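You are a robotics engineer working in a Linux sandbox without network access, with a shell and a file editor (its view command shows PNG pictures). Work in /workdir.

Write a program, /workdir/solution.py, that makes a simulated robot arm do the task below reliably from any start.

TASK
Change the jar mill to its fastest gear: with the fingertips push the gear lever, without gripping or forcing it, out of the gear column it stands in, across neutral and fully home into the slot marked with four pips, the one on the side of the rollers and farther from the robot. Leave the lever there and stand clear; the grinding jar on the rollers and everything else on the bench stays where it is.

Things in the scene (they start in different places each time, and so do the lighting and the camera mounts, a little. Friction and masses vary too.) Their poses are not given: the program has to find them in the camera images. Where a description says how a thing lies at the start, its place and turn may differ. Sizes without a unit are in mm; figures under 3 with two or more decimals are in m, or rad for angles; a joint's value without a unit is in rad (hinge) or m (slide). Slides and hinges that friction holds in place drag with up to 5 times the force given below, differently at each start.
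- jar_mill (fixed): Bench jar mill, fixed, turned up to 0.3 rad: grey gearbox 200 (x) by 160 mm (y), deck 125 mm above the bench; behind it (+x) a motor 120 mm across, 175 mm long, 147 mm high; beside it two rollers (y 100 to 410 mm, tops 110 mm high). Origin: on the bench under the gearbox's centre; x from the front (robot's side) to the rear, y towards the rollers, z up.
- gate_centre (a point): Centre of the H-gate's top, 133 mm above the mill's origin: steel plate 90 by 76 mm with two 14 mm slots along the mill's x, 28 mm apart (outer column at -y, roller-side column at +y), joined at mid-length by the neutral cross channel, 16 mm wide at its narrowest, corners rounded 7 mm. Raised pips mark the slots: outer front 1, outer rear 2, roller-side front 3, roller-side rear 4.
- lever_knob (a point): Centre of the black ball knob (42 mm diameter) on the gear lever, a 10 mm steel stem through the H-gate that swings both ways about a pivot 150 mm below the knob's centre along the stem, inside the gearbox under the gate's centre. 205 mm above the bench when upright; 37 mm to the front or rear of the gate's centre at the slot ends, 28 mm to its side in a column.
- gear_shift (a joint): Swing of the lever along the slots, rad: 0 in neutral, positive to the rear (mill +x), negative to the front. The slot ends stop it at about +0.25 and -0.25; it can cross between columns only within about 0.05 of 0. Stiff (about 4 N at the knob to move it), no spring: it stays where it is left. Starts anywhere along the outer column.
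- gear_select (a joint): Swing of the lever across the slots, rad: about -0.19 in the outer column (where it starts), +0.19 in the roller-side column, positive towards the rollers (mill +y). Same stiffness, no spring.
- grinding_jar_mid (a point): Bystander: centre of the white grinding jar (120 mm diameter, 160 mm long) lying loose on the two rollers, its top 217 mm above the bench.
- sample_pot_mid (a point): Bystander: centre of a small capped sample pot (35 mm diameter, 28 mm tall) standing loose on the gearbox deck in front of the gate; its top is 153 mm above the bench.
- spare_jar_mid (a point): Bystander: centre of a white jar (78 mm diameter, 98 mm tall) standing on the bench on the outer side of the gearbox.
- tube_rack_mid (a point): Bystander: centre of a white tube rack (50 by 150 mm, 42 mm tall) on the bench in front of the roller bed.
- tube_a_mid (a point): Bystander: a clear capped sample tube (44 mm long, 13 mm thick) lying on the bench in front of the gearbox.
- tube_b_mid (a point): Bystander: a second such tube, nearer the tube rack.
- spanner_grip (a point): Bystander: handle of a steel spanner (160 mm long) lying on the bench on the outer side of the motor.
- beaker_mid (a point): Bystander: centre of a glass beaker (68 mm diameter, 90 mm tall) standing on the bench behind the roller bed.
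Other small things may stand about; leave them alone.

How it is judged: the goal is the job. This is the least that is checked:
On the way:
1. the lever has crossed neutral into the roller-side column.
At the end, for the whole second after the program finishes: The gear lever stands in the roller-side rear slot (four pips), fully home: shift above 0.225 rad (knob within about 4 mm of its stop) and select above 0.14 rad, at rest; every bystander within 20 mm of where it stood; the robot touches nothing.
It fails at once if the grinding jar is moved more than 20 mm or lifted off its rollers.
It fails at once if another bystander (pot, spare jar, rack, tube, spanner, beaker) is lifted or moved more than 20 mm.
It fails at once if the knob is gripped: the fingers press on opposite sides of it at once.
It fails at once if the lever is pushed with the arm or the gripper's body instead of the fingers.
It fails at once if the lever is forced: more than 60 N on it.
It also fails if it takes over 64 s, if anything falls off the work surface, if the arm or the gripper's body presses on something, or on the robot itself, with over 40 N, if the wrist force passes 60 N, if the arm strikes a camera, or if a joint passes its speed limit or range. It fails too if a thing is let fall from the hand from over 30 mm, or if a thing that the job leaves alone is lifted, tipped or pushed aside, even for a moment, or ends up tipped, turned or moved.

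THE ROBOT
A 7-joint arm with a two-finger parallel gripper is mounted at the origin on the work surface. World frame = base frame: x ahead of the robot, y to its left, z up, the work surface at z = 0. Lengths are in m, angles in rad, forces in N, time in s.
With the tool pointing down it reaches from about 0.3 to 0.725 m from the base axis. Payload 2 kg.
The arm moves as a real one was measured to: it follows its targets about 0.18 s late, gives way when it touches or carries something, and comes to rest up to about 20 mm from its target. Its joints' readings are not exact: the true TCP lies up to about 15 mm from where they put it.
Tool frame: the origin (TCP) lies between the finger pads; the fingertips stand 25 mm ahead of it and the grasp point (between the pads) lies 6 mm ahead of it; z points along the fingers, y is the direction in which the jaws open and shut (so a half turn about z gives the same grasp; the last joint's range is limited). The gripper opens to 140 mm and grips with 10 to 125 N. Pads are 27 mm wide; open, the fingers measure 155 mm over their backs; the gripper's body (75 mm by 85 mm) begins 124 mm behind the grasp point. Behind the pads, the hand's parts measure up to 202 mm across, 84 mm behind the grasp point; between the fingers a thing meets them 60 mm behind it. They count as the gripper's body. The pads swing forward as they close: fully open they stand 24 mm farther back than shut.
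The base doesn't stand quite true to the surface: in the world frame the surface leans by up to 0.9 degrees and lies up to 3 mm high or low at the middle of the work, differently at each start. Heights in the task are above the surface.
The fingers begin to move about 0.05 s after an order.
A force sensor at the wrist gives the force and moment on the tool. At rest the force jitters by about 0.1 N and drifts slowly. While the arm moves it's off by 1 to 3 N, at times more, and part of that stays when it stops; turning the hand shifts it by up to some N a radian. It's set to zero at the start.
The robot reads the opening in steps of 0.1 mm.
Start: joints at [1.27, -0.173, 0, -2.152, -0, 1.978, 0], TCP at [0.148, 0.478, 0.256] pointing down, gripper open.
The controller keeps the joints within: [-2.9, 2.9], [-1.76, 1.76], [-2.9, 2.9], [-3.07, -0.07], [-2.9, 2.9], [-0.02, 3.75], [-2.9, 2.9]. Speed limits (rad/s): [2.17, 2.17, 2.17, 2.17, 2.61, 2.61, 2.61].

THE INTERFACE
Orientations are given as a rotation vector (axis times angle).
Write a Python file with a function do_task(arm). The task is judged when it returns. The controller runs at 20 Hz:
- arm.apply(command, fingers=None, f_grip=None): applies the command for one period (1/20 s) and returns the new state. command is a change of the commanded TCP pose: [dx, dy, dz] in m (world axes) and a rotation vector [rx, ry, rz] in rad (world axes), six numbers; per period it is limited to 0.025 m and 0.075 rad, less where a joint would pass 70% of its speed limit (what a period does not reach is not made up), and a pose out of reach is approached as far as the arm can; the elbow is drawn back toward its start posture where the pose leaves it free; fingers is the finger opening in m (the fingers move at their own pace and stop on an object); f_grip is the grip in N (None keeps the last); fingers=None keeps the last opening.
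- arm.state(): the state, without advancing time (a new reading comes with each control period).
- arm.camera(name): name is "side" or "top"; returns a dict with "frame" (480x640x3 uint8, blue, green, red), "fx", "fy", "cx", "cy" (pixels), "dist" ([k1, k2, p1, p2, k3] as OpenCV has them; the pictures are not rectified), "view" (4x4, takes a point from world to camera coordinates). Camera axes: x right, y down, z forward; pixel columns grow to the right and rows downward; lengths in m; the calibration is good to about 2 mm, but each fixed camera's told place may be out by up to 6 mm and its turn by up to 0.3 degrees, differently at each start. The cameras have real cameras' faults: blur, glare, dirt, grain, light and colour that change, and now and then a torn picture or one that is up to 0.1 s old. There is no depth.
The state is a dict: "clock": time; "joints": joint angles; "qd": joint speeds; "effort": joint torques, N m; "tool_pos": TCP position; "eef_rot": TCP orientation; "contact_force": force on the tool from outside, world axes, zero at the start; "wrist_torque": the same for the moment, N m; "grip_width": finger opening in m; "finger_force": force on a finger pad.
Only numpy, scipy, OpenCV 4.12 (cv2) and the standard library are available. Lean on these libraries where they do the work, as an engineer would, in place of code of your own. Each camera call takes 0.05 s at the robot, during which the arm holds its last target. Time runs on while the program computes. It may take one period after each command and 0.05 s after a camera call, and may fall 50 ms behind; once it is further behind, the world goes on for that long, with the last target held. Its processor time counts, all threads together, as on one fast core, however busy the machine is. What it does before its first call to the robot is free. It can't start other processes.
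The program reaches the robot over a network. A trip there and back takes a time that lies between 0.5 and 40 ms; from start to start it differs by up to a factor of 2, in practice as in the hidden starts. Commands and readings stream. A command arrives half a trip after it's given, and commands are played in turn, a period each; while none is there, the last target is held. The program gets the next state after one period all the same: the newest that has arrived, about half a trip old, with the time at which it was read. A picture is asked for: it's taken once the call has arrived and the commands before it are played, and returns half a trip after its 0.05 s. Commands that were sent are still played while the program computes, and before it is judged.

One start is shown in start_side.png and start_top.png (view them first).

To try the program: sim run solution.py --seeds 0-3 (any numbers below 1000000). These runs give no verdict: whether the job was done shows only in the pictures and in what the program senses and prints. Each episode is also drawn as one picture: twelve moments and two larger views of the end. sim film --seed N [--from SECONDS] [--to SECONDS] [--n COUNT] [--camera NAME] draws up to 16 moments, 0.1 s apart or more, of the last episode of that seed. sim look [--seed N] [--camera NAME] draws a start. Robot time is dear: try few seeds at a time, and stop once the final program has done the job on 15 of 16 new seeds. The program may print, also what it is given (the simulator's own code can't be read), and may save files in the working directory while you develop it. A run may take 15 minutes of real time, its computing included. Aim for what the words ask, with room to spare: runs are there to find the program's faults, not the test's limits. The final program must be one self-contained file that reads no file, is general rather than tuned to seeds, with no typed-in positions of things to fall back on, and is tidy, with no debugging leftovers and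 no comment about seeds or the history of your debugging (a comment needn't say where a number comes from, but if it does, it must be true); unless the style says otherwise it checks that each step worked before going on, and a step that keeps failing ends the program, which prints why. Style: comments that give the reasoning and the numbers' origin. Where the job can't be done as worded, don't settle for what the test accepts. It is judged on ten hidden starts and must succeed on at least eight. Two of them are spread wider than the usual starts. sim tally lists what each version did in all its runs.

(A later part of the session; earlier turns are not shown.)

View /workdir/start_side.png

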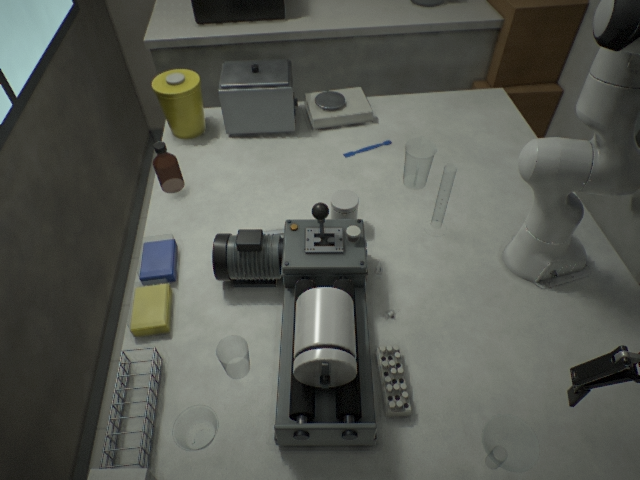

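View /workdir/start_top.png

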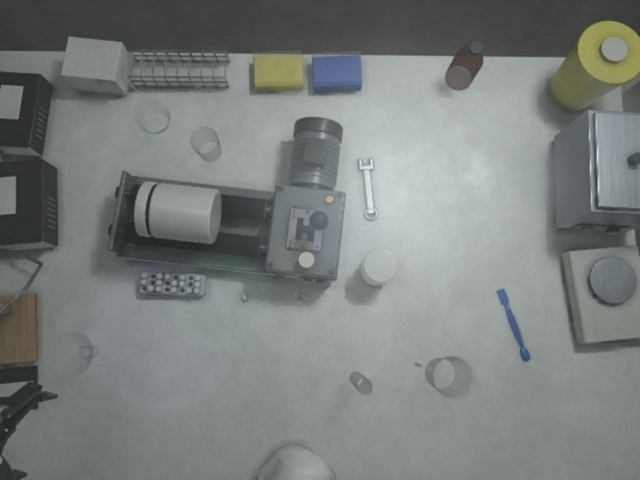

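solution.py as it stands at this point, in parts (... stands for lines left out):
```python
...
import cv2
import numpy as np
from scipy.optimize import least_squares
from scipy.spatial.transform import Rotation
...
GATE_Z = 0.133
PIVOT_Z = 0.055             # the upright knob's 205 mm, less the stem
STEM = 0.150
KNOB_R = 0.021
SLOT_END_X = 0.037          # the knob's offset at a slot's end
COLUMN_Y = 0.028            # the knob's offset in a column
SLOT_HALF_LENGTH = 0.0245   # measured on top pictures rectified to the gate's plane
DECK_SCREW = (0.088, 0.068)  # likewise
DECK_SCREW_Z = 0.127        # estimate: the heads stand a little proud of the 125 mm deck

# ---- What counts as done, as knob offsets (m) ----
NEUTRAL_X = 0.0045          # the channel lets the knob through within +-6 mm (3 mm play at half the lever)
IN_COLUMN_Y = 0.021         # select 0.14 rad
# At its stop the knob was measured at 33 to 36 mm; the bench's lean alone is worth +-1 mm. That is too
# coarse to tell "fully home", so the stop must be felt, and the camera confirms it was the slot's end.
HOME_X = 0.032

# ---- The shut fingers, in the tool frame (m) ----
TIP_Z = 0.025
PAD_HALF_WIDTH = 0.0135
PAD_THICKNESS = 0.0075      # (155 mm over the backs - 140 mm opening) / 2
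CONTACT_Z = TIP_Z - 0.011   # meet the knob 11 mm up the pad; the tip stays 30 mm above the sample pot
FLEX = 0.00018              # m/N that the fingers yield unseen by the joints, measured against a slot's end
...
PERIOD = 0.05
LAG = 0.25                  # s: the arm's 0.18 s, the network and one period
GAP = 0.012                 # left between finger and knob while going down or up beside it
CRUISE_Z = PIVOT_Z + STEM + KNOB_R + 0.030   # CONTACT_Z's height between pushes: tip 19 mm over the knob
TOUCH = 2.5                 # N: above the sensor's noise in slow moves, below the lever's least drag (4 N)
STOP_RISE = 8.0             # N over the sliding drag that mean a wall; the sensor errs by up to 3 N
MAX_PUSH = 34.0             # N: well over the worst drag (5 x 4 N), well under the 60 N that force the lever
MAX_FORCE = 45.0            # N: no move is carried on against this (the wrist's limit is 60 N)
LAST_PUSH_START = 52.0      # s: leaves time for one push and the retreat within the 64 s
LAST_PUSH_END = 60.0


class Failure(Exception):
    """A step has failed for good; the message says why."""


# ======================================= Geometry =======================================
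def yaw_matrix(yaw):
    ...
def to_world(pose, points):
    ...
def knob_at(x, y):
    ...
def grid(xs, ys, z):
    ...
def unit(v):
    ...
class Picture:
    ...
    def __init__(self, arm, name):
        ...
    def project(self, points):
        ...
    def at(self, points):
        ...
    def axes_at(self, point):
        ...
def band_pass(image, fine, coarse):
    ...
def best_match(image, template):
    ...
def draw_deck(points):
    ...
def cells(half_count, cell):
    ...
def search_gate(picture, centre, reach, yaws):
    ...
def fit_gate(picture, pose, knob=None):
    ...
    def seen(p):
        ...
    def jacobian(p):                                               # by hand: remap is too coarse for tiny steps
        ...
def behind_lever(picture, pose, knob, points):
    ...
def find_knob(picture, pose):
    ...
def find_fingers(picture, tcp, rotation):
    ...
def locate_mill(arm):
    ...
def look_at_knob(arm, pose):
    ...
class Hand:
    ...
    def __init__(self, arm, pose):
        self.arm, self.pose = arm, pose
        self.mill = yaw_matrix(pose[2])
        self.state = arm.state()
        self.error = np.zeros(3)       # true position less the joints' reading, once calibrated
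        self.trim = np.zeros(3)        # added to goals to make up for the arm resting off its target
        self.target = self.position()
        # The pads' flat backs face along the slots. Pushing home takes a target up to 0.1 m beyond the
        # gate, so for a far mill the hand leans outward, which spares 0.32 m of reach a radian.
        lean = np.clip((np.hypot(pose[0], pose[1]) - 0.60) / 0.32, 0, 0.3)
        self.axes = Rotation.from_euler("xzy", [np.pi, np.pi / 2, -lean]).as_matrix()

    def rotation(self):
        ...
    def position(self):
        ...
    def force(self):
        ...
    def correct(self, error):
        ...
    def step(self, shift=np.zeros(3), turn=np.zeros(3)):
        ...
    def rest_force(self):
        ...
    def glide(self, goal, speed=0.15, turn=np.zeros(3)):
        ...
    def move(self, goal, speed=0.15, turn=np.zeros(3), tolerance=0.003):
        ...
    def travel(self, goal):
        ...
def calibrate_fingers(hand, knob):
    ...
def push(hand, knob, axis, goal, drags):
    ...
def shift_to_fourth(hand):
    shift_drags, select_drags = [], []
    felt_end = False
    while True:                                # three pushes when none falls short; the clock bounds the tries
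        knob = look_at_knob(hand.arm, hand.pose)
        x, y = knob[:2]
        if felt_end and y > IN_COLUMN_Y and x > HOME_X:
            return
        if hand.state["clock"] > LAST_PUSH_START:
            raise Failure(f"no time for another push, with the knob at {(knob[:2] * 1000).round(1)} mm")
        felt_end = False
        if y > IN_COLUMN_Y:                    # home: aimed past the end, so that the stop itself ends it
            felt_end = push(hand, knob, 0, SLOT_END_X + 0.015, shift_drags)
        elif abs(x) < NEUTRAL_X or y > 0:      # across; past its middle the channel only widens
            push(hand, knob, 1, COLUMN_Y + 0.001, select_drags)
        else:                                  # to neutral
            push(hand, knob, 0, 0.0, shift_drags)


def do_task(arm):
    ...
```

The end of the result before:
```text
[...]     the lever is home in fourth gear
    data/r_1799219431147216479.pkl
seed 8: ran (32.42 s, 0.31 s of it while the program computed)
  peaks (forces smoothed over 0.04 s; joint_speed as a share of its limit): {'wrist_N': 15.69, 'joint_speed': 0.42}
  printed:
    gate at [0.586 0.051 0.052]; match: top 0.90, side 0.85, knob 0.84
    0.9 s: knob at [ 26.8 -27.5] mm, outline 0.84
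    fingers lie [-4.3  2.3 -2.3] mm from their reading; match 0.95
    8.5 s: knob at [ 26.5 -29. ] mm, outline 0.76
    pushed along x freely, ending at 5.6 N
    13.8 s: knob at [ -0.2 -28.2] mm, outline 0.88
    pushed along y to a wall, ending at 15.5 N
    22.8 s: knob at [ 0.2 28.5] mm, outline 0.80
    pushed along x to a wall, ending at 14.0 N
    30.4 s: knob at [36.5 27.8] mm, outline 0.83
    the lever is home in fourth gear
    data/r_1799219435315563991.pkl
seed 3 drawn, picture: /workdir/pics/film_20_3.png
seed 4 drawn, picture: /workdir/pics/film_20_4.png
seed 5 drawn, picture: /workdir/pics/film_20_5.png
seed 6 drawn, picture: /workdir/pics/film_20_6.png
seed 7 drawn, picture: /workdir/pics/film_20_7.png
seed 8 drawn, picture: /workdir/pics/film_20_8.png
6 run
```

```bash
cd /workdir; sed -i 's/push(hand, knob, 1, COLUMN_Y + 0.001, select_drags)/push(hand, knob, 1, COLUMN_Y, select_drags)/' solution.py; cat solution.py wrap.py | sed 's/ - 0.60) \/ 0.32, 0, 0.3)/ - 0.60) \/ 0.32, 0.28, 0.3)/' > dev.py; grep -n "lean =" dev.py; sim run dev.py --seeds 5-6; sim film --seed 7 --from 6 --to 33 --n 16 --camera side
```

View /workdir/pics/film_20_7.png

```text
287:        lean = np.clip((np.hypot(pose[0], pose[1]) - 0.60) / 0.32, 0.28, 0.3)
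seed 5: ran (33.3 s, 0.34 s of it while the program computed)
  peaks (forces smoothed over 0.04 s; joint_speed as a share of its limit): {'wrist_N': 17.87, 'joint_speed': 0.29}
  printed:
    gate at [ 0.632 -0.139 -0.364]; match: top 0.90, side 0.78, knob 0.94
    1.0 s: knob at [-30.2 -29.5] mm, outline 0.94
    fingers lie [-3.  11.4 -1. ] mm from their reading; match 0.93
    9.8 s: knob at [-30.2 -29. ] mm, outline 0.92
    pushed along x freely, ending at 7.6 N
    16.9 s: knob at [ -1.  -30.2] mm, outline 0.90
    pushed along y freely, ending at 6.8 N
    23.2 s: knob at [-1.  25.8] mm, outline 0.86
    pushed along x to a wall, ending at 15.9 N
    31.3 s: knob at [35.8 24.2] mm, outline 0.82
    the lever is home in fourth gear
    data/r_1799219503534588085.pkl
seed 6: ran (33.6 s, 0.33 s of it while the program computed)
  peaks (forces smoothed over 0.04 s; joint_speed as a share of its limit): {'wrist_N': 17.19, 'joint_speed': 0.3}
  printed:
    gate at [ 0.623 -0.072 -0.272]; match: top 0.92, side 0.85, knob 0.95
    0.9 s: knob at [ 35.  -28.2] mm, outline 0.96
    fingers lie [-3.1  9.1 -4.5] mm from their reading; match 0.95
    9.5 s: knob at [ 35.  -28.5] mm, outline 0.95
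    pushed along x freely, ending at 6.1 N
    15.6 s: knob at [  2.5 -29.2] mm, outline 0.93
    pushed along y freely, ending at 6.3 N
    23.9 s: knob at [ 3.  25.8] mm, outline 0.85
    pushed along x to a wall, ending at 14.8 N
    31.6 s: knob at [36.3 25.2] mm, outline 0.86
    the lever is home in fourth gear
    data/r_1799219503931158781.pkl
seed 5 drawn, picture: /workdir/pics/film_22_5.png
seed 6 drawn, picture: /workdir/pics/film_22_6.png
2 run
picture: /workdir/pics/part_0_7.png
```

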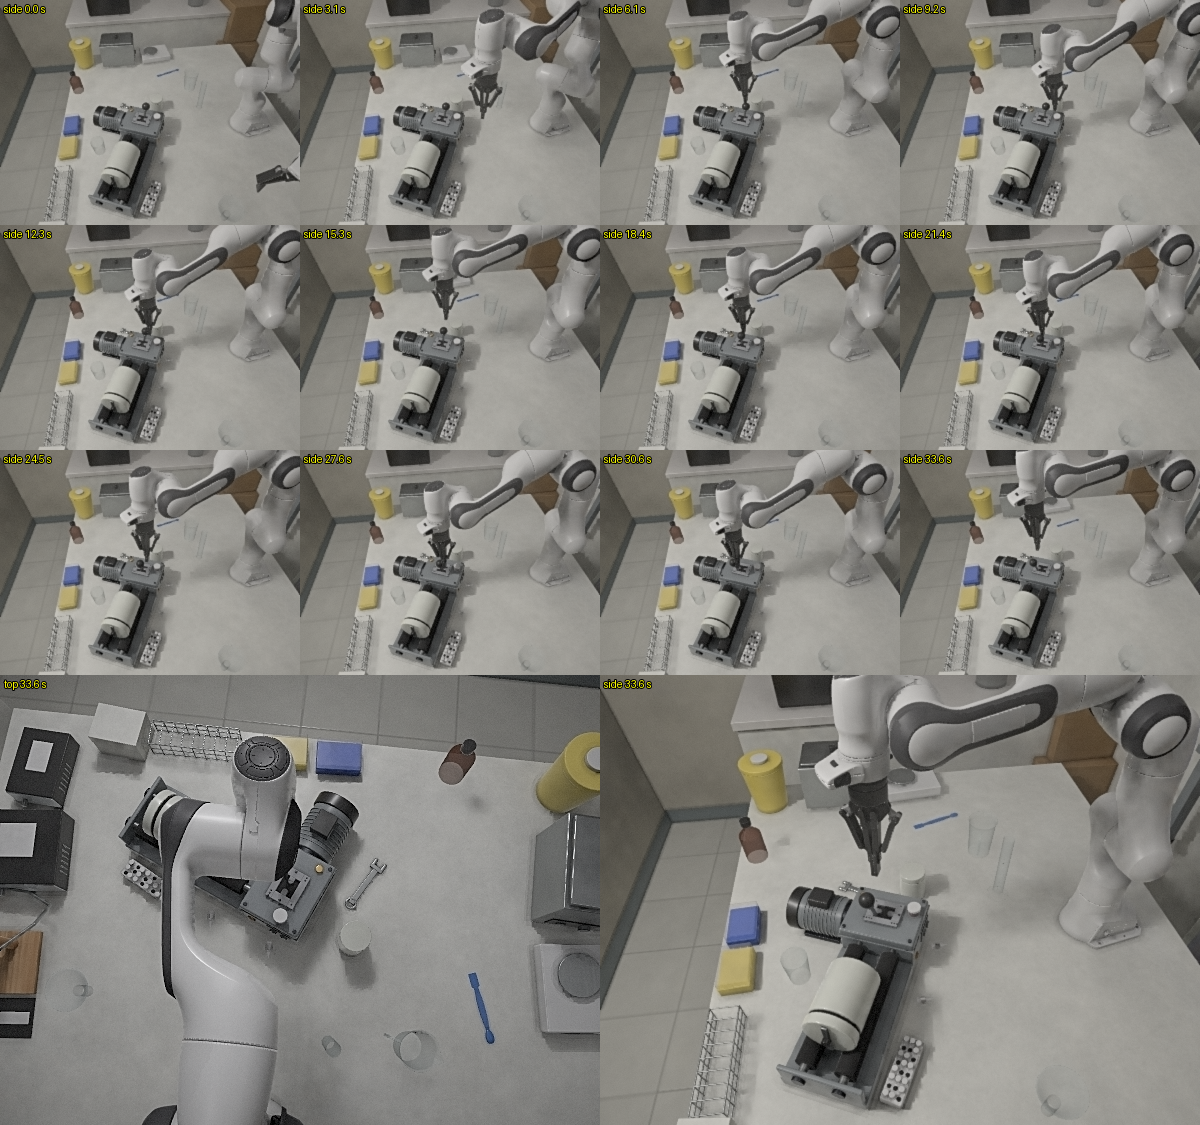

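```bash
cd /workdir; python3 - <<'E'
s=open('solution.py').read()
def rep(a,b):
    global s
    assert s.count(a)==1,a
    s=s.replace(a,b)
rep('''LAST_PUSH_START = 52.0      # s: leaves time for one push and the retreat within the 64 s
LAST_PUSH_END = 60.0
''','''LAST_PUSH_START = 51.0      # s: a push takes about 8 s
LAST_PUSH_END = 59.0        # s: leaves 5 of the 64 s to let go, look and stand clear
''')
rep("33 to 36 mm","33 to 37 mm")
rep("so for a far mill the hand leans outward, which spares 0.32 m of reach a radian.","so for a far mill the hand leans outward: the tips are about 0.32 m from the wrist.")
open('solution.py','w').write(s)
E
sed -n 265,440p solution.py; sim run solution.py --seeds 100-107
```

```text
    for _ in range(3):
        knob, outline = find_knob(Picture(arm, "side"), pose)
        if outline > 0.4:
            print(f"{arm.state()['clock']:.1f} s: knob at {(knob[:2] * 1000).round(1)} mm, outline {outline:.2f}")
            return knob
    raise Failure("the knob cannot be made out in the side camera")


# ======================================== Motion ========================================

class Hand:
    """Moves the shut fingers' contact point (CONTACT_Z on the tool's axis) in the mill's frame."""

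    def __init__(self, arm, pose):
        self.arm, self.pose = arm, pose
        self.mill = yaw_matrix(pose[2])
        self.state = arm.state()
        self.error = np.zeros(3)       # true position less the joints' reading, once calibrated
        self.trim = np.zeros(3)        # added to goals to make up for the arm resting off its target
        self.target = self.position()
        # The pads' flat backs face along the slots. Pushing home takes a target up to 0.1 m beyond the
        # gate, so for a far mill the hand leans outward: the tips are about 0.32 m from the wrist.
        lean = np.clip((np.hypot(pose[0], pose[1]) - 0.60) / 0.32, 0, 0.3)
        self.axes = Rotation.from_euler("xzy", [np.pi, np.pi / 2, -lean]).as_matrix()

    def rotation(self):
        return Rotation.from_rotvec(self.state["eef_rot"]).as_matrix()

    def position(self):
        world = self.state["tool_pos"] + CONTACT_Z * self.rotation()[:, 2]
        return (world - [self.pose[0], self.pose[1], 0]) @ self.mill + self.error

    def force(self):
        return np.asarray(self.state["contact_force"]) @ self.mill

    def correct(self, error):
        self.error = self.error + error
        self.target = self.target + error

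    def step(self, shift=np.zeros(3), turn=np.zeros(3)):
        if np.linalg.norm(self.force()) > MAX_FORCE and shift @ self.force() < 0:
            raise Failure("the hand has run into something")
        self.state = self.arm.apply(np.concatenate([self.mill @ shift, turn]), fingers=0.0, f_grip=40.0)
        self.target = self.target + shift

    def rest_force(self):
        """The force sensor's present zero; it drifts, and shifts with every move."""
        readings = []
        for _ in range(4):
            self.step()
            readings.append(self.force())
        return np.mean(readings, 0)

    def glide(self, goal, speed=0.15, turn=np.zeros(3)):
        """Take the target smoothly to a goal, at the given mean speed."""
        way = goal + self.trim - self.target
        # At mid-way the pace is 1.5 times the mean: 0.04 rad a period stays under the 0.075 limit.
        count = int(max(np.linalg.norm(way) / speed / PERIOD, np.linalg.norm(turn) / 0.04, 6))
        share = np.linspace(0, 1, count + 1)
        for part in np.diff(share**2 * (3 - 2 * share)):
            self.step(part * way, part * turn)

    def move(self, goal, speed=0.15, turn=np.zeros(3), tolerance=0.003):
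        """Glide to a goal, then trim the target until the hand itself is there."""
        self.glide(goal, speed, turn)
        for count in range(50):
            miss = goal - self.position()
            if np.linalg.norm(miss) < tolerance:
                return
            # First let the lag run out; then 2/s is slow enough not to swing with that lag.
            trim = 2.0 * PERIOD * miss * (count * PERIOD > LAG)
            self.trim = self.trim + trim
            self.step(trim)
        if np.linalg.norm(miss) > tolerance + 0.004:
            raise Failure(f"the hand stays {np.linalg.norm(miss) * 1000:.0f} mm off its goal")

    def travel(self, goal):
        """Rise, then cross the bench well above the grinding jar (217 mm) while turning the hand."""
        turn = Rotation.from_matrix(self.mill @ self.axes @ self.rotation().T).as_rotvec()
        self.glide(np.append(self.target[:2], goal[2]))
        self.move(goal, 0.28, turn, tolerance=0.006)


def calibrate_fingers(hand, knob):
    """Find the fingers' true place relative to the gate."""
    down = hand.axes[:, 2]
    touching = knob - down * (KNOB_R + TIP_Z - CONTACT_Z)
    hand.travel(touching + [0, 0, 0.085])      # high enough for the tips to stand against the pale bench
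    for _ in range(3):
        hand.rest_force()                      # lets the arm come to rest
        picture = Picture(hand.arm, "side")
        hand.step()
        seen, score = find_fingers(picture, hand.state["tool_pos"], hand.rotation())
        if score > 0.6:
            break
    else:
        raise Failure("the fingertips cannot be made out in the side camera")
    # Depth is unknown so far. Taking the height as right leaves an error that the pads' width covers.
    sight = picture.axes_at(hand.state["tool_pos"])[0] @ hand.mill
    seen = seen @ hand.mill
    hand.correct(seen - sight * seen[2] / sight[2])

    hand.move(touching - 0.022 * down)
    zero = hand.rest_force()
    while (zero - hand.force()) @ down < TOUCH:
        if (hand.target - hand.trim - touching) @ down > 0.030:
            raise Failure("the fingertips did not meet the top of the knob")
        hand.step(0.020 * PERIOD * down)
    hand.correct(sight * ((touching - hand.position()) @ down) / (sight @ down))
    print(f"fingers lie {(hand.error * 1000).round(1)} mm from their reading; match {score:.2f}")
    hand.move(np.append(hand.position()[:2], CRUISE_Z), tolerance=0.008)


def push(hand, knob, axis, goal, drags):
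    """Push the knob along the mill's x (axis 0) or y (axis 1) to the goal. True if a wall stopped it first.

    drags collects the forces felt while the lever slides along this axis, from push to push.
    """
    sign = np.sign(goal - knob[axis])
    ahead = sign * np.eye(3)[axis]
    # From the contact point to the knob's centre: off a pad's back along x, off both pads' edges along y.
    face, depth = (hand.axes[:, 1], PAD_THICKNESS) if axis == 0 else (hand.axes[:, 0], PAD_HALF_WIDTH)
    reach = face * np.sign(face @ ahead) * (depth + KNOB_R)
    start = knob - reach - GAP * ahead
    hand.move(np.append(start[:2], CRUISE_Z), tolerance=0.005)
    hand.move(start)
    zero = hand.rest_force()

    places, loads, met_at = [], [], np.inf
    while True:
        loads.append(zero - hand.force())
        load = np.mean(loads[-3:], 0)
        force = load @ ahead
        pushed = hand.position() + reach       # where the knob is, if it lies against the finger
        places.append(pushed @ ahead - FLEX * force)
        pace = (places[-1] - places[-4]) / (3 * PERIOD) if len(places) > 3 else 0.0
        # The drag differs from start to start, so learn it: the force once the lever is clearly sliding.
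        if force < TOUCH:
            met_at = places[-1]
        elif places[-1] > met_at + 0.003 and pace > 0.008:
            drags.append(force)
        blocked = force > (min(np.median(drags) + STOP_RISE, MAX_PUSH) if len(drags) > 3 else MAX_PUSH)
        left = sign * goal - places[-1]
        if blocked or left < 0 or hand.state["clock"] > LAST_PUSH_END:
            break
        # The arm yields nearly 3 mm a newton, so the target has to run far ahead of the hand.
        # Steer by the hand's own place, and slow down near the goal so as not to coast past it.
        speed = np.clip(2.0 * (left - LAG * pace), 0.010, 0.035)
        # Across the push, keep to the knob's line and falling arc, but give 2 mm a newton:
        # the pad clings to the ball, and the gate's rounded corners must be free to guide the stem.
        on_line = knob.copy()
        on_line[axis] = np.clip(pushed[axis], -SLOT_END_X, SLOT_END_X)
        across = knob_at(*on_line[:2]) - pushed - 0.002 * load
        across[axis] = 0
        hand.step(PERIOD * (speed * ahead + 1.0 * across))
    print(f"pushed along {'xy'[axis]} {'to a wall' if blocked else 'freely'}, ending at {force:.1f} N")

    # Take the load off before rising, or the finger would drag the knob with it.
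    clear = hand.position() - GAP * ahead
    hand.move(clear, tolerance=0.007)
    hand.move(np.append(clear[:2], CRUISE_Z), tolerance=0.010)
    return blocked


def shift_to_fourth(hand):
    shift_drags, select_drags = [], []
    felt_end = False
    while True:                                # three pushes when none falls short; the clock bounds the tries
        knob = look_at_knob(hand.arm, hand.pose)
        x, y = knob[:2]
        if felt_end and y > IN_COLUMN_Y and x > HOME_X:
            return
        if hand.state["clock"] > LAST_PUSH_START:
            raise Failure(f"no time for another push, with the knob at {(knob[:2] * 1000).round(1)} mm")
        felt_end = False
        if y > IN_COLUMN_Y:                    # home: aimed past the end, so that the stop itself ends it
seed 100: ran (32.32 s, 0.33 s of it while the program computed)
  peaks (forces smoothed over 0.04 s; joint_speed as a share of its limit): {'wrist_N': 16.84, 'joint_speed': 0.43}
  printed:
    gate at [ 0.585 -0.138  0.032]; match: top 0.91, side 0.79, knob 0.90
    0.9 s: knob at [ 33.5 -28. ] mm, outline 0.90
    fingers lie [ 4.8 17.5 -2. ] mm from their reading; match 0.94
    8.4 s: knob at [ 33.8 -27.5] mm, outline 0.88
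    pushed along x freely, ending at 7.1 N
    14.1 s: knob at [  0.5 -28.5] mm, outline 0.92
    pushed along y freely, ending at 6.5 N
    22.8 s: knob at [ 1.5 23.8] mm, outline 0.91
    pushed along x to a wall, ending at 15.2 N
    30.4 s: knob at [35.8 23. ] mm, outline 0.91
    the lever is home in fourth gear
seed 101: ran (31.42 s, 0.28 s of it while the program computed)
  peaks (forces smoothed over 0.04 s; joint_speed as a share of its limit): {'wrist_N': 16.25, 'joint_speed': 0.37}
  printed:
    gate at [ 0.476 -0.167 -0.197]; match: top 0.91, side 0.82, knob 0.95
    0.9 s: knob at [-15.8 -26.3] mm, outline 0.95
    fingers lie [0.4 8.3 0.2] mm from their reading; match 0.88
    9.3 s: knob at [-15.8 -24.8] mm, outline 0.84
    pushed along x freely, ending at 6.1 N
    15.9 s: knob at [  0.2 -27.8] mm, outline 0.89
    pushed along y freely, ending at 6.4 N
    21.9 s: knob at [ 0.  26.8] mm, outline 0.79
    pushed along x to a wall, ending at 14.6 N
    29.5 s: knob at [34.  26.5] mm, outline 0.88
    the lever is home in fourth gear
seed 102: ran (33.85 s, 0.31 s of it while the program computed)
  peaks (forces smoothed over 0.04 s; joint_speed as a share of its limit): {'wrist_N': 16.69, 'joint_speed': 0.34}
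  printed:
    gate at [ 0.41  -0.213 -0.597]; match: top 0.88, side 0.82, knob 0.93
    0.9 s: knob at [ 13.  -28.5] mm, outline 0.93
    fingers lie [3.  3.4 1.4] mm from their reading; match 0.89
    9.6 s: knob at [ 12.5 -27.8] mm, outline 0.85
    pushed along x freely, ending at 7.0 N
    15.6 s: knob at [  0.2 -28.8] mm, outline 0.91
    pushed along y freely, ending at 6.6 N
    24.0 s: knob at [ 0.2 26.8] mm, outline 0.88
    pushed along x to a wall, ending at 15.1 N
    31.9 s: knob at [35.2 26. ] mm, outline 0.91
    the lever is home in fourth gear
seed 103: ran (32.06 s, 0.31 s of it while the program computed)
  peaks (forces smoothed over 0.04 s; joint_speed as a share of its limit): {'wrist_N': 17.64, 'joint_speed': 0.45}
  printed:
    gate at [ 0.628 -0.259 -0.154]; match: top 0.92, side 0.85, knob 0.95
    0.9 s: knob at [ 25.5 -30. ] mm, outline 0.95
    fingers lie [-1.7 19.3 -1.3] mm from their reading; match 0.95
    9.8 s: knob at [ 25.5 -30. ] mm, outline 0.94
    pushed along x freely, ending at 6.7 N
    15.1 s: knob at [  1.2 -30.2] mm, outline 0.94
    pushed along y freely, ending at 6.7 N
    23.2 s: knob at [ 1.  23.8] mm, outline 0.90
    pushed along x to a wall, ending at 15.1 N
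    30.1 s: knob at [34.8 22.8] mm, outline 0.87
    the lever is home in fourth gear
seed 104: ran (32.58 s, 0.28 s of it while the program computed)
  peaks (forces smoothed over 0.04 s; joint_speed as a share of its limit): {'wrist_N': 17.05, 'joint_speed': 0.41}
  printed:
    gate at [ 0.585 -0.174  0.019]; match: top 0.89, side 0.84, knob 0.95
    0.9 s: knob at [ -7.8 -26.8] mm, outline 0.95
    fingers lie [-3.3  9.5 -0.9] mm from their reading; match 0.86
    9.3 s: knob at [ -7.8 -27. ] mm, outline 0.95
    pushed along x freely, ending at 6.9 N
    16.7 s: knob at [ -0.8 -27.2] mm, outline 0.93
    pushed along y freely, ending at 6.9 N
    22.8 s: knob at [-0.2 26.8] mm, outline 0.91
    pushed along x to a wall, ending at 15.6 N
    30.6 s: knob at [35.8 26.5] mm, outline 0.95
    the lever is home in fourth gear
seed 105: ran (32.4 s, 0.31 s of it while the program computed)
  peaks (forces smoothed over 0.04 s; joint_speed as a share of its limit): {'wrist_N': 15.39, 'joint_speed': 0.47}
  printed:
    gate at [ 0.523 -0.051  0.343]; match: top 0.86, side 0.86, knob 0.85
    0.9 s: knob at [ -8.2 -30.5] mm, outline 0.85
    fingers lie [-4.1  4.1 -5.6] mm from their reading; match 0.94
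    7.9 s: knob at [ -8.  -30.2] mm, outline 0.84
    pushed along x freely, ending at 5.3 N
    14.8 s: knob at [  0.2 -30.2] mm, outline 0.85
    pushed along y to a wall, ending at 14.0 N
    23.1 s: knob at [ 0.2 28. ] mm, outline 0.81
    pushed along x to a wall, ending at 13.8 N
    30.4 s: knob at [36.3 27. ] mm, outline 0.75
    the lever is home in fourth gear
seed 106: ran (31.09 s, 0.31 s of it while the program computed)
  peaks (forces smoothed over 0.04 s; joint_speed as a share of its limit): {'wrist_N': 17.55, 'joint_speed': 0.39}
  printed:
    gate at [ 0.632 -0.163 -0.203]; match: top 0.93, side 0.79, knob 0.82
    0.9 s: knob at [ 32.2 -30.2] mm, outline 0.82
    fingers lie [ 3.4 12.1 -2.7] mm from their reading; match 0.87
    8.8 s: knob at [ 32.2 -30.2] mm, outline 0.78
    pushed along x freely, ending at 7.2 N
    14.4 s: knob at [  0.2 -30.8] mm, outline 0.93
    pushed along y freely, ending at 6.7 N
    21.8 s: knob at [-0.5 24.8] mm, outline 0.83
    pushed along x to a wall, ending at 15.5 N
    29.1 s: knob at [33.8 24.8] mm, outline 0.77
    the lever is home in fourth gear
seed 107: ran (24.58 s, 0.3 s of it while the program computed)
  peaks (forces smoothed over 0.04 s; joint_speed as a share of its limit): {'wrist_N': 15.7, 'joint_speed': 0.41}
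  printed:
    gate at [ 0.482 -0.199  0.006]; match: top 0.87, side 0.82, knob 0.93
    0.9 s: knob at [  0.  -29.2] mm, outline 0.93
    fingers lie [ 3.6 12.2 -3.1] mm from their reading; match 0.91
    8.7 s: knob at [  0.  -28.7] mm, outline 0.93
    pushed along y freely, ending at 6.2 N
    14.7 s: knob at [-0.2 26.8] mm, outline 0.91
    pushed along x to a wall, ending at 14.2 N
    22.6 s: knob at [35.8 26.5] mm, outline 0.90
    the lever is home in fourth gear
seed 100 drawn, picture: /workdir/pics/film_30_100.png
seed 101 drawn, picture: /workdir/pics/film_30_101.png
seed 102 drawn, picture: /workdir/pics/film_30_102.png
seed 103 drawn, picture: /workdir/pics/film_30_103.png
seed 104 drawn, picture: /workdir/pics/film_30_104.png
seed 105 drawn, picture: /workdir/pics/film_30_105.png
seed 106 drawn, picture: /workdir/pics/film_30_106.png
seed 107 drawn, picture: /workdir/pics/film_30_107.png
8 run
```

```bash
cd /workdir; sim run solution.py --seeds 108-115 | grep -v "drawn"; sim tally; python3 - <<'E'
import cv2,glob,numpy as np
fs=sorted(glob.glob('pics/film_*_1[01][0-9].png'),key=lambda f:f[-7:])
ims=[]
for f in fs:
    im=cv2.imread(f)[675:,600:][110:330,170:410].astype('f4');im=(255*(im/np.percentile(im,98)).clip(0,1)**.8).astype('u1')
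    im=cv2.resize(im,None,fx=2,fy=2,interpolation=cv2.INTER_CUBIC);cv2.putText(im,f[-7:-4],(5,25),0,.8,(0,0,255),2);ims.append(im)
cv2.imwrite('m.png',np.vstack([np.hstack(ims[i:i+4]) for i in range(0,16,4)]))
E
```

View /workdir/m.png

```text
seed 108: ran (32.12 s, 0.33 s of it while the program computed)
  peaks (forces smoothed over 0.04 s; joint_speed as a share of its limit): {'wrist_N': 17.94, 'joint_speed': 0.37}
  printed:
    gate at [ 0.611 -0.221 -0.212]; match: top 0.84, side 0.80, knob 0.95
    0.9 s: knob at [-18.8 -30.2] mm, outline 0.96
    fingers lie [ 4.  14.4 -4.7] mm from their reading; match 0.87
    9.6 s: knob at [-18.8 -30.2] mm, outline 0.95
    pushed along x freely, ending at 7.4 N
    16.2 s: knob at [ -0.8 -30.2] mm, outline 0.96
    pushed along y freely, ending at 8.4 N
    22.9 s: knob at [-1.5 25.8] mm, outline 0.91
    pushed along x to a wall, ending at 15.7 N
    30.2 s: knob at [33.8 24.8] mm, outline 0.93
    the lever is home in fourth gear
seed 109: ran (32.43 s, 0.29 s of it while the program computed)
  peaks (forces smoothed over 0.04 s; joint_speed as a share of its limit): {'wrist_N': 16.51, 'joint_speed': 0.37}
  printed:
    gate at [ 0.487 -0.151 -0.152]; match: top 0.88, side 0.85, knob 0.89
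    0.9 s: knob at [  7.  -28.5] mm, outline 0.89
    fingers lie [-4.1 11.8 -6.3] mm from their reading; match 0.95
    8.5 s: knob at [  7.  -28.5] mm, outline 0.90
    pushed along x freely, ending at 7.1 N
    14.4 s: knob at [  1.2 -29. ] mm, outline 0.87
    pushed along y freely, ending at 6.4 N
    22.9 s: knob at [ 1.  28.8] mm, outline 0.65
    pushed along x to a wall, ending at 15.0 N
    30.5 s: knob at [34.8 27.8] mm, outline 0.88
    the lever is home in fourth gear
seed 110: ran (32.55 s, 0.31 s of it while the program computed)
  peaks (forces smoothed over 0.04 s; joint_speed as a share of its limit): {'wrist_N': 17.25, 'joint_speed': 0.45}
  printed:
    gate at [ 0.576 -0.074  0.263]; match: top 0.88, side 0.73, knob 0.93
    0.9 s: knob at [-20.5 -27.3] mm, outline 0.93
    fingers lie [  1.2 -11.5  -3.5] mm from their reading; match 0.93
    7.9 s: knob at [-21. -28.] mm, outline 0.85
    pushed along x freely, ending at 7.1 N
    14.8 s: knob at [ -1.  -28.5] mm, outline 0.94
    pushed along y to a wall, ending at 15.4 N
    23.3 s: knob at [-0.8 28.2] mm, outline 0.95
    pushed along x to a wall, ending at 15.3 N
    30.6 s: knob at [33.8 27.8] mm, outline 0.95
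    the lever is home in fourth gear
seed 111: ran (32.61 s, 0.28 s of it while the program computed)
  peaks (forces smoothed over 0.04 s; joint_speed as a share of its limit): {'wrist_N': 17.74, 'joint_speed': 0.63}
  printed:
    gate at [ 0.637 -0.249  0.339]; match: top 0.88, side 0.83, knob 0.91
    0.9 s: knob at [ 18.5 -30.2] mm, outline 0.91
    fingers lie [10.9 -3.7 -5.7] mm from their reading; match 0.92
    9.0 s: knob at [ 18.5 -30.2] mm, outline 0.91
    pushed along x freely, ending at 6.9 N
    14.4 s: knob at [  1.5 -30. ] mm, outline 0.92
    pushed along y to a wall, ending at 15.7 N
    23.6 s: knob at [ 1.8 27.8] mm, outline 0.80
    pushed along x to a wall, ending at 14.7 N
    30.6 s: knob at [35.2 28. ] mm, outline 0.66
    the lever is home in fourth gear
seed 112: ran (31.2 s, 0.3 s of it while the program computed)
  peaks (forces smoothed over 0.04 s; joint_speed as a share of its limit): {'wrist_N': 17.61, 'joint_speed': 0.35}
  printed:
    gate at [ 0.605 -0.155 -0.217]; match: top 0.88, side 0.81, knob 0.94
    0.9 s: knob at [-30.5 -29. ] mm, outline 0.94
    fingers lie [-1.9  2.3 -1.8] mm from their reading; match 0.93
    8.3 s: knob at [-30.5 -28.5] mm, outline 0.92
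    pushed along x freely, ending at 7.7 N
    15.6 s: knob at [ -1.2 -29.8] mm, outline 0.94
    pushed along y freely, ending at 6.3 N
    21.9 s: knob at [-2.  26.8] mm, outline 0.87
    pushed along x to a wall, ending at 15.7 N
    29.2 s: knob at [33.2 26.8] mm, outline 0.90
    the lever is home in fourth gear
seed 113: ran (27.17 s, 0.28 s of it while the program computed)
  peaks (forces smoothed over 0.04 s; joint_speed as a share of its limit): {'wrist_N': 15.81, 'joint_speed': 0.39}
  printed:
    gate at [ 0.462 -0.295 -0.175]; match: top 0.87, side 0.82, knob 0.94
    0.9 s: knob at [ -2.5 -27.8] mm, outline 0.94
    fingers lie [10.4  5.2 -4. ] mm from their reading; match 0.85
    8.7 s: knob at [ -2.5 -27.8] mm, outline 0.95
    pushed along y to a wall, ending at 15.4 N
    17.2 s: knob at [-1.8 27.5] mm, outline 0.88
    pushed along x to a wall, ending at 13.8 N
    25.2 s: knob at [35.8 26.3] mm, outline 0.94
    the lever is home in fourth gear
seed 114: ran (34.99 s, 0.33 s of it while the program computed)
  peaks (forces smoothed over 0.04 s; joint_speed as a share of its limit): {'wrist_N': 16.69, 'joint_speed': 0.55}
  printed:
    gate at [ 0.536 -0.305 -0.033]; match: top 0.88, side 0.72, knob 0.92
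    0.9 s: knob at [  7.2 -30. ] mm, outline 0.92
    fingers lie [ 4.5  1.5 -4.3] mm from their reading; match 0.77
    8.8 s: knob at [  7.2 -30.5] mm, outline 0.92
    pushed along x freely, ending at 7.0 N
    14.6 s: knob at [ -1.2 -30.5] mm, outline 0.93
    pushed along y to a wall, ending at 15.3 N
    25.6 s: knob at [-1.  26.5] mm, outline 0.84
    pushed along x to a wall, ending at 15.5 N
    33.0 s: knob at [34.5 26. ] mm, outline 0.87
    the lever is home in fourth gear
seed 115: ran (32.92 s, 0.33 s of it while the program computed)
  peaks (forces smoothed over 0.04 s; joint_speed as a share of its limit): {'wrist_N': 17.53, 'joint_speed': 0.4}
  printed:
    gate at [ 0.564 -0.214 -0.097]; match: top 0.88, side 0.81, knob 0.93
    1.0 s: knob at [-34.5 -28.8] mm, outline 0.93
    fingers lie [ 5.1  8.8 -2.4] mm from their reading; match 0.93
    9.6 s: knob at [-34.8 -29. ] mm, outline 0.92
    pushed along x freely, ending at 7.1 N
    17.0 s: knob at [ -1.2 -29.5] mm, outline 0.94
    pushed along y freely, ending at 6.5 N
    23.3 s: knob at [-1. 27.] mm, outline 0.88
    pushed along x to a wall, ending at 15.5 N
    30.9 s: knob at [34.5 26.3] mm, outline 0.86
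    the lever is home in fourth gear
8 run
version 1, cap.py: 8 runs, on seeds 0-7; peak wrist force 0 N, highest fall 0 mm, largest shift of a thing to be left alone 0 mm
version 2, exp.py: 2 runs, on seeds 1-2; peak wrist force 26 N, highest fall 0 mm, largest shift of a thing to be left alone 0 mm
version 3, dev.py: 4 runs, on seeds 0-3; peak wrist force 38 N, highest fall 0 mm, largest shift of a thing to be left alone 0 mm
version 4, dev.py: 6 runs, on seeds 3-8; peak wrist force 18 N, highest fall 0 mm, largest shift of a thing to be left alone 0 mm
version 5, dev.py: 2 runs, on seeds 5-6; peak wrist force 18 N, highest fall 0 mm, largest shift of a thing to be left alone 0 mm
version 6, solution.py as it stands: 16 runs, on seeds 100-115; peak wrist force 18 N, highest fall 0 mm, largest shift of a thing to be left alone 0 mm
```

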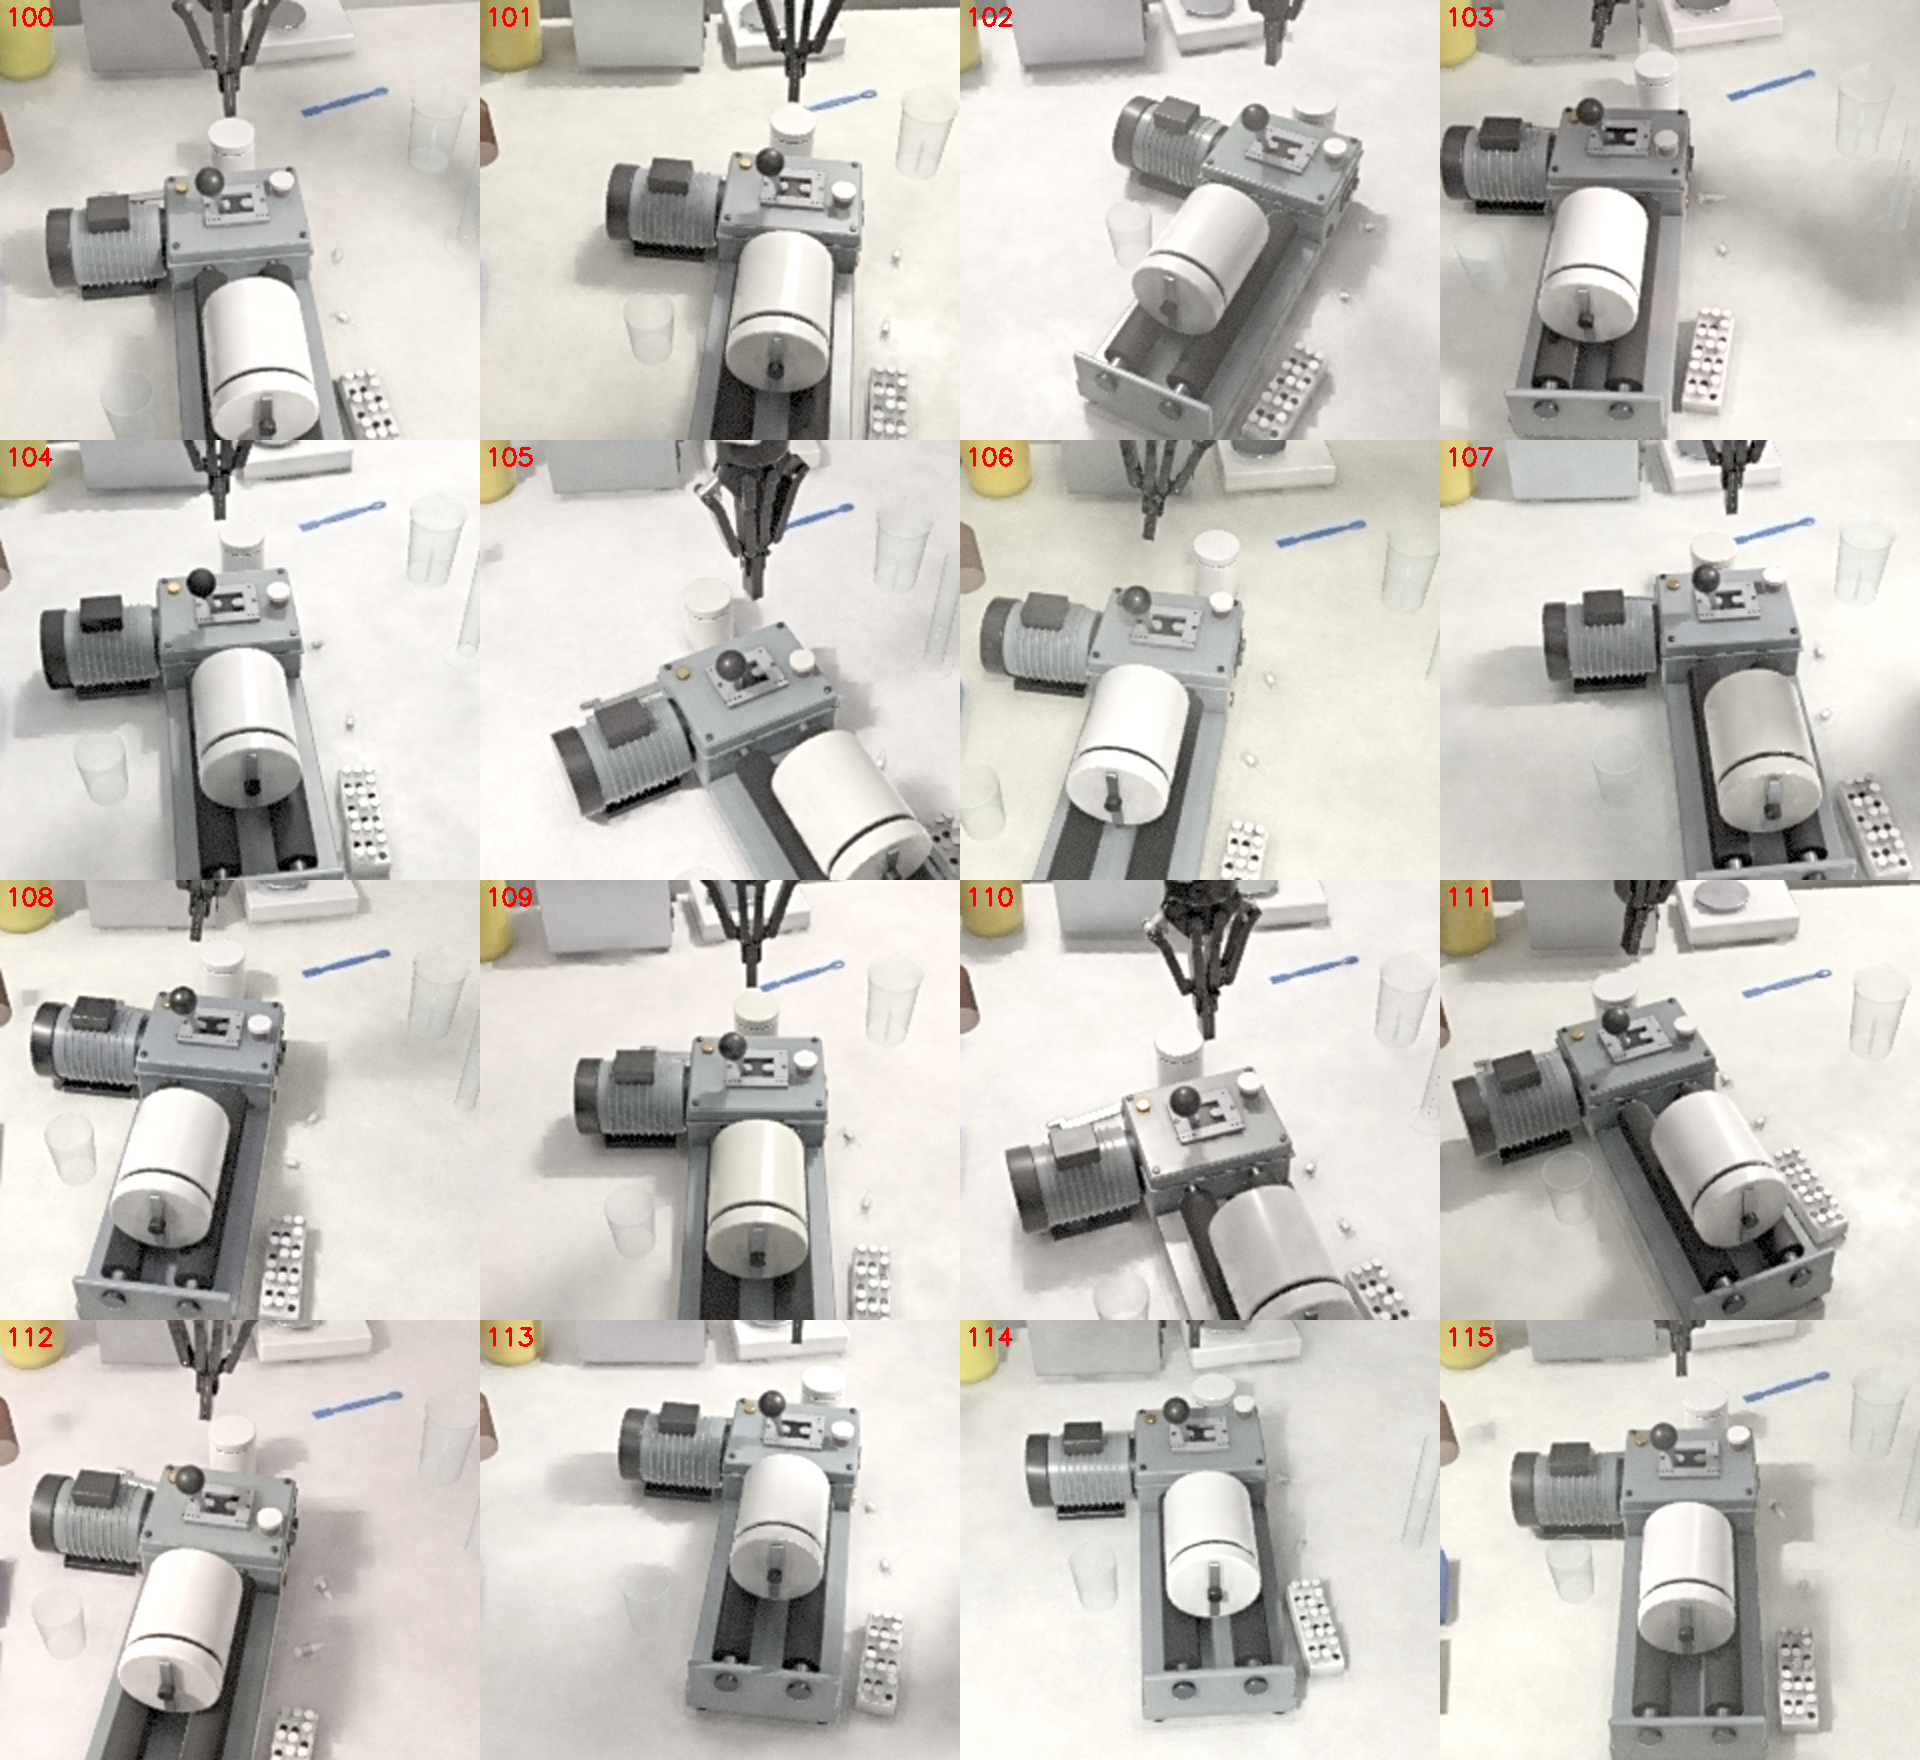

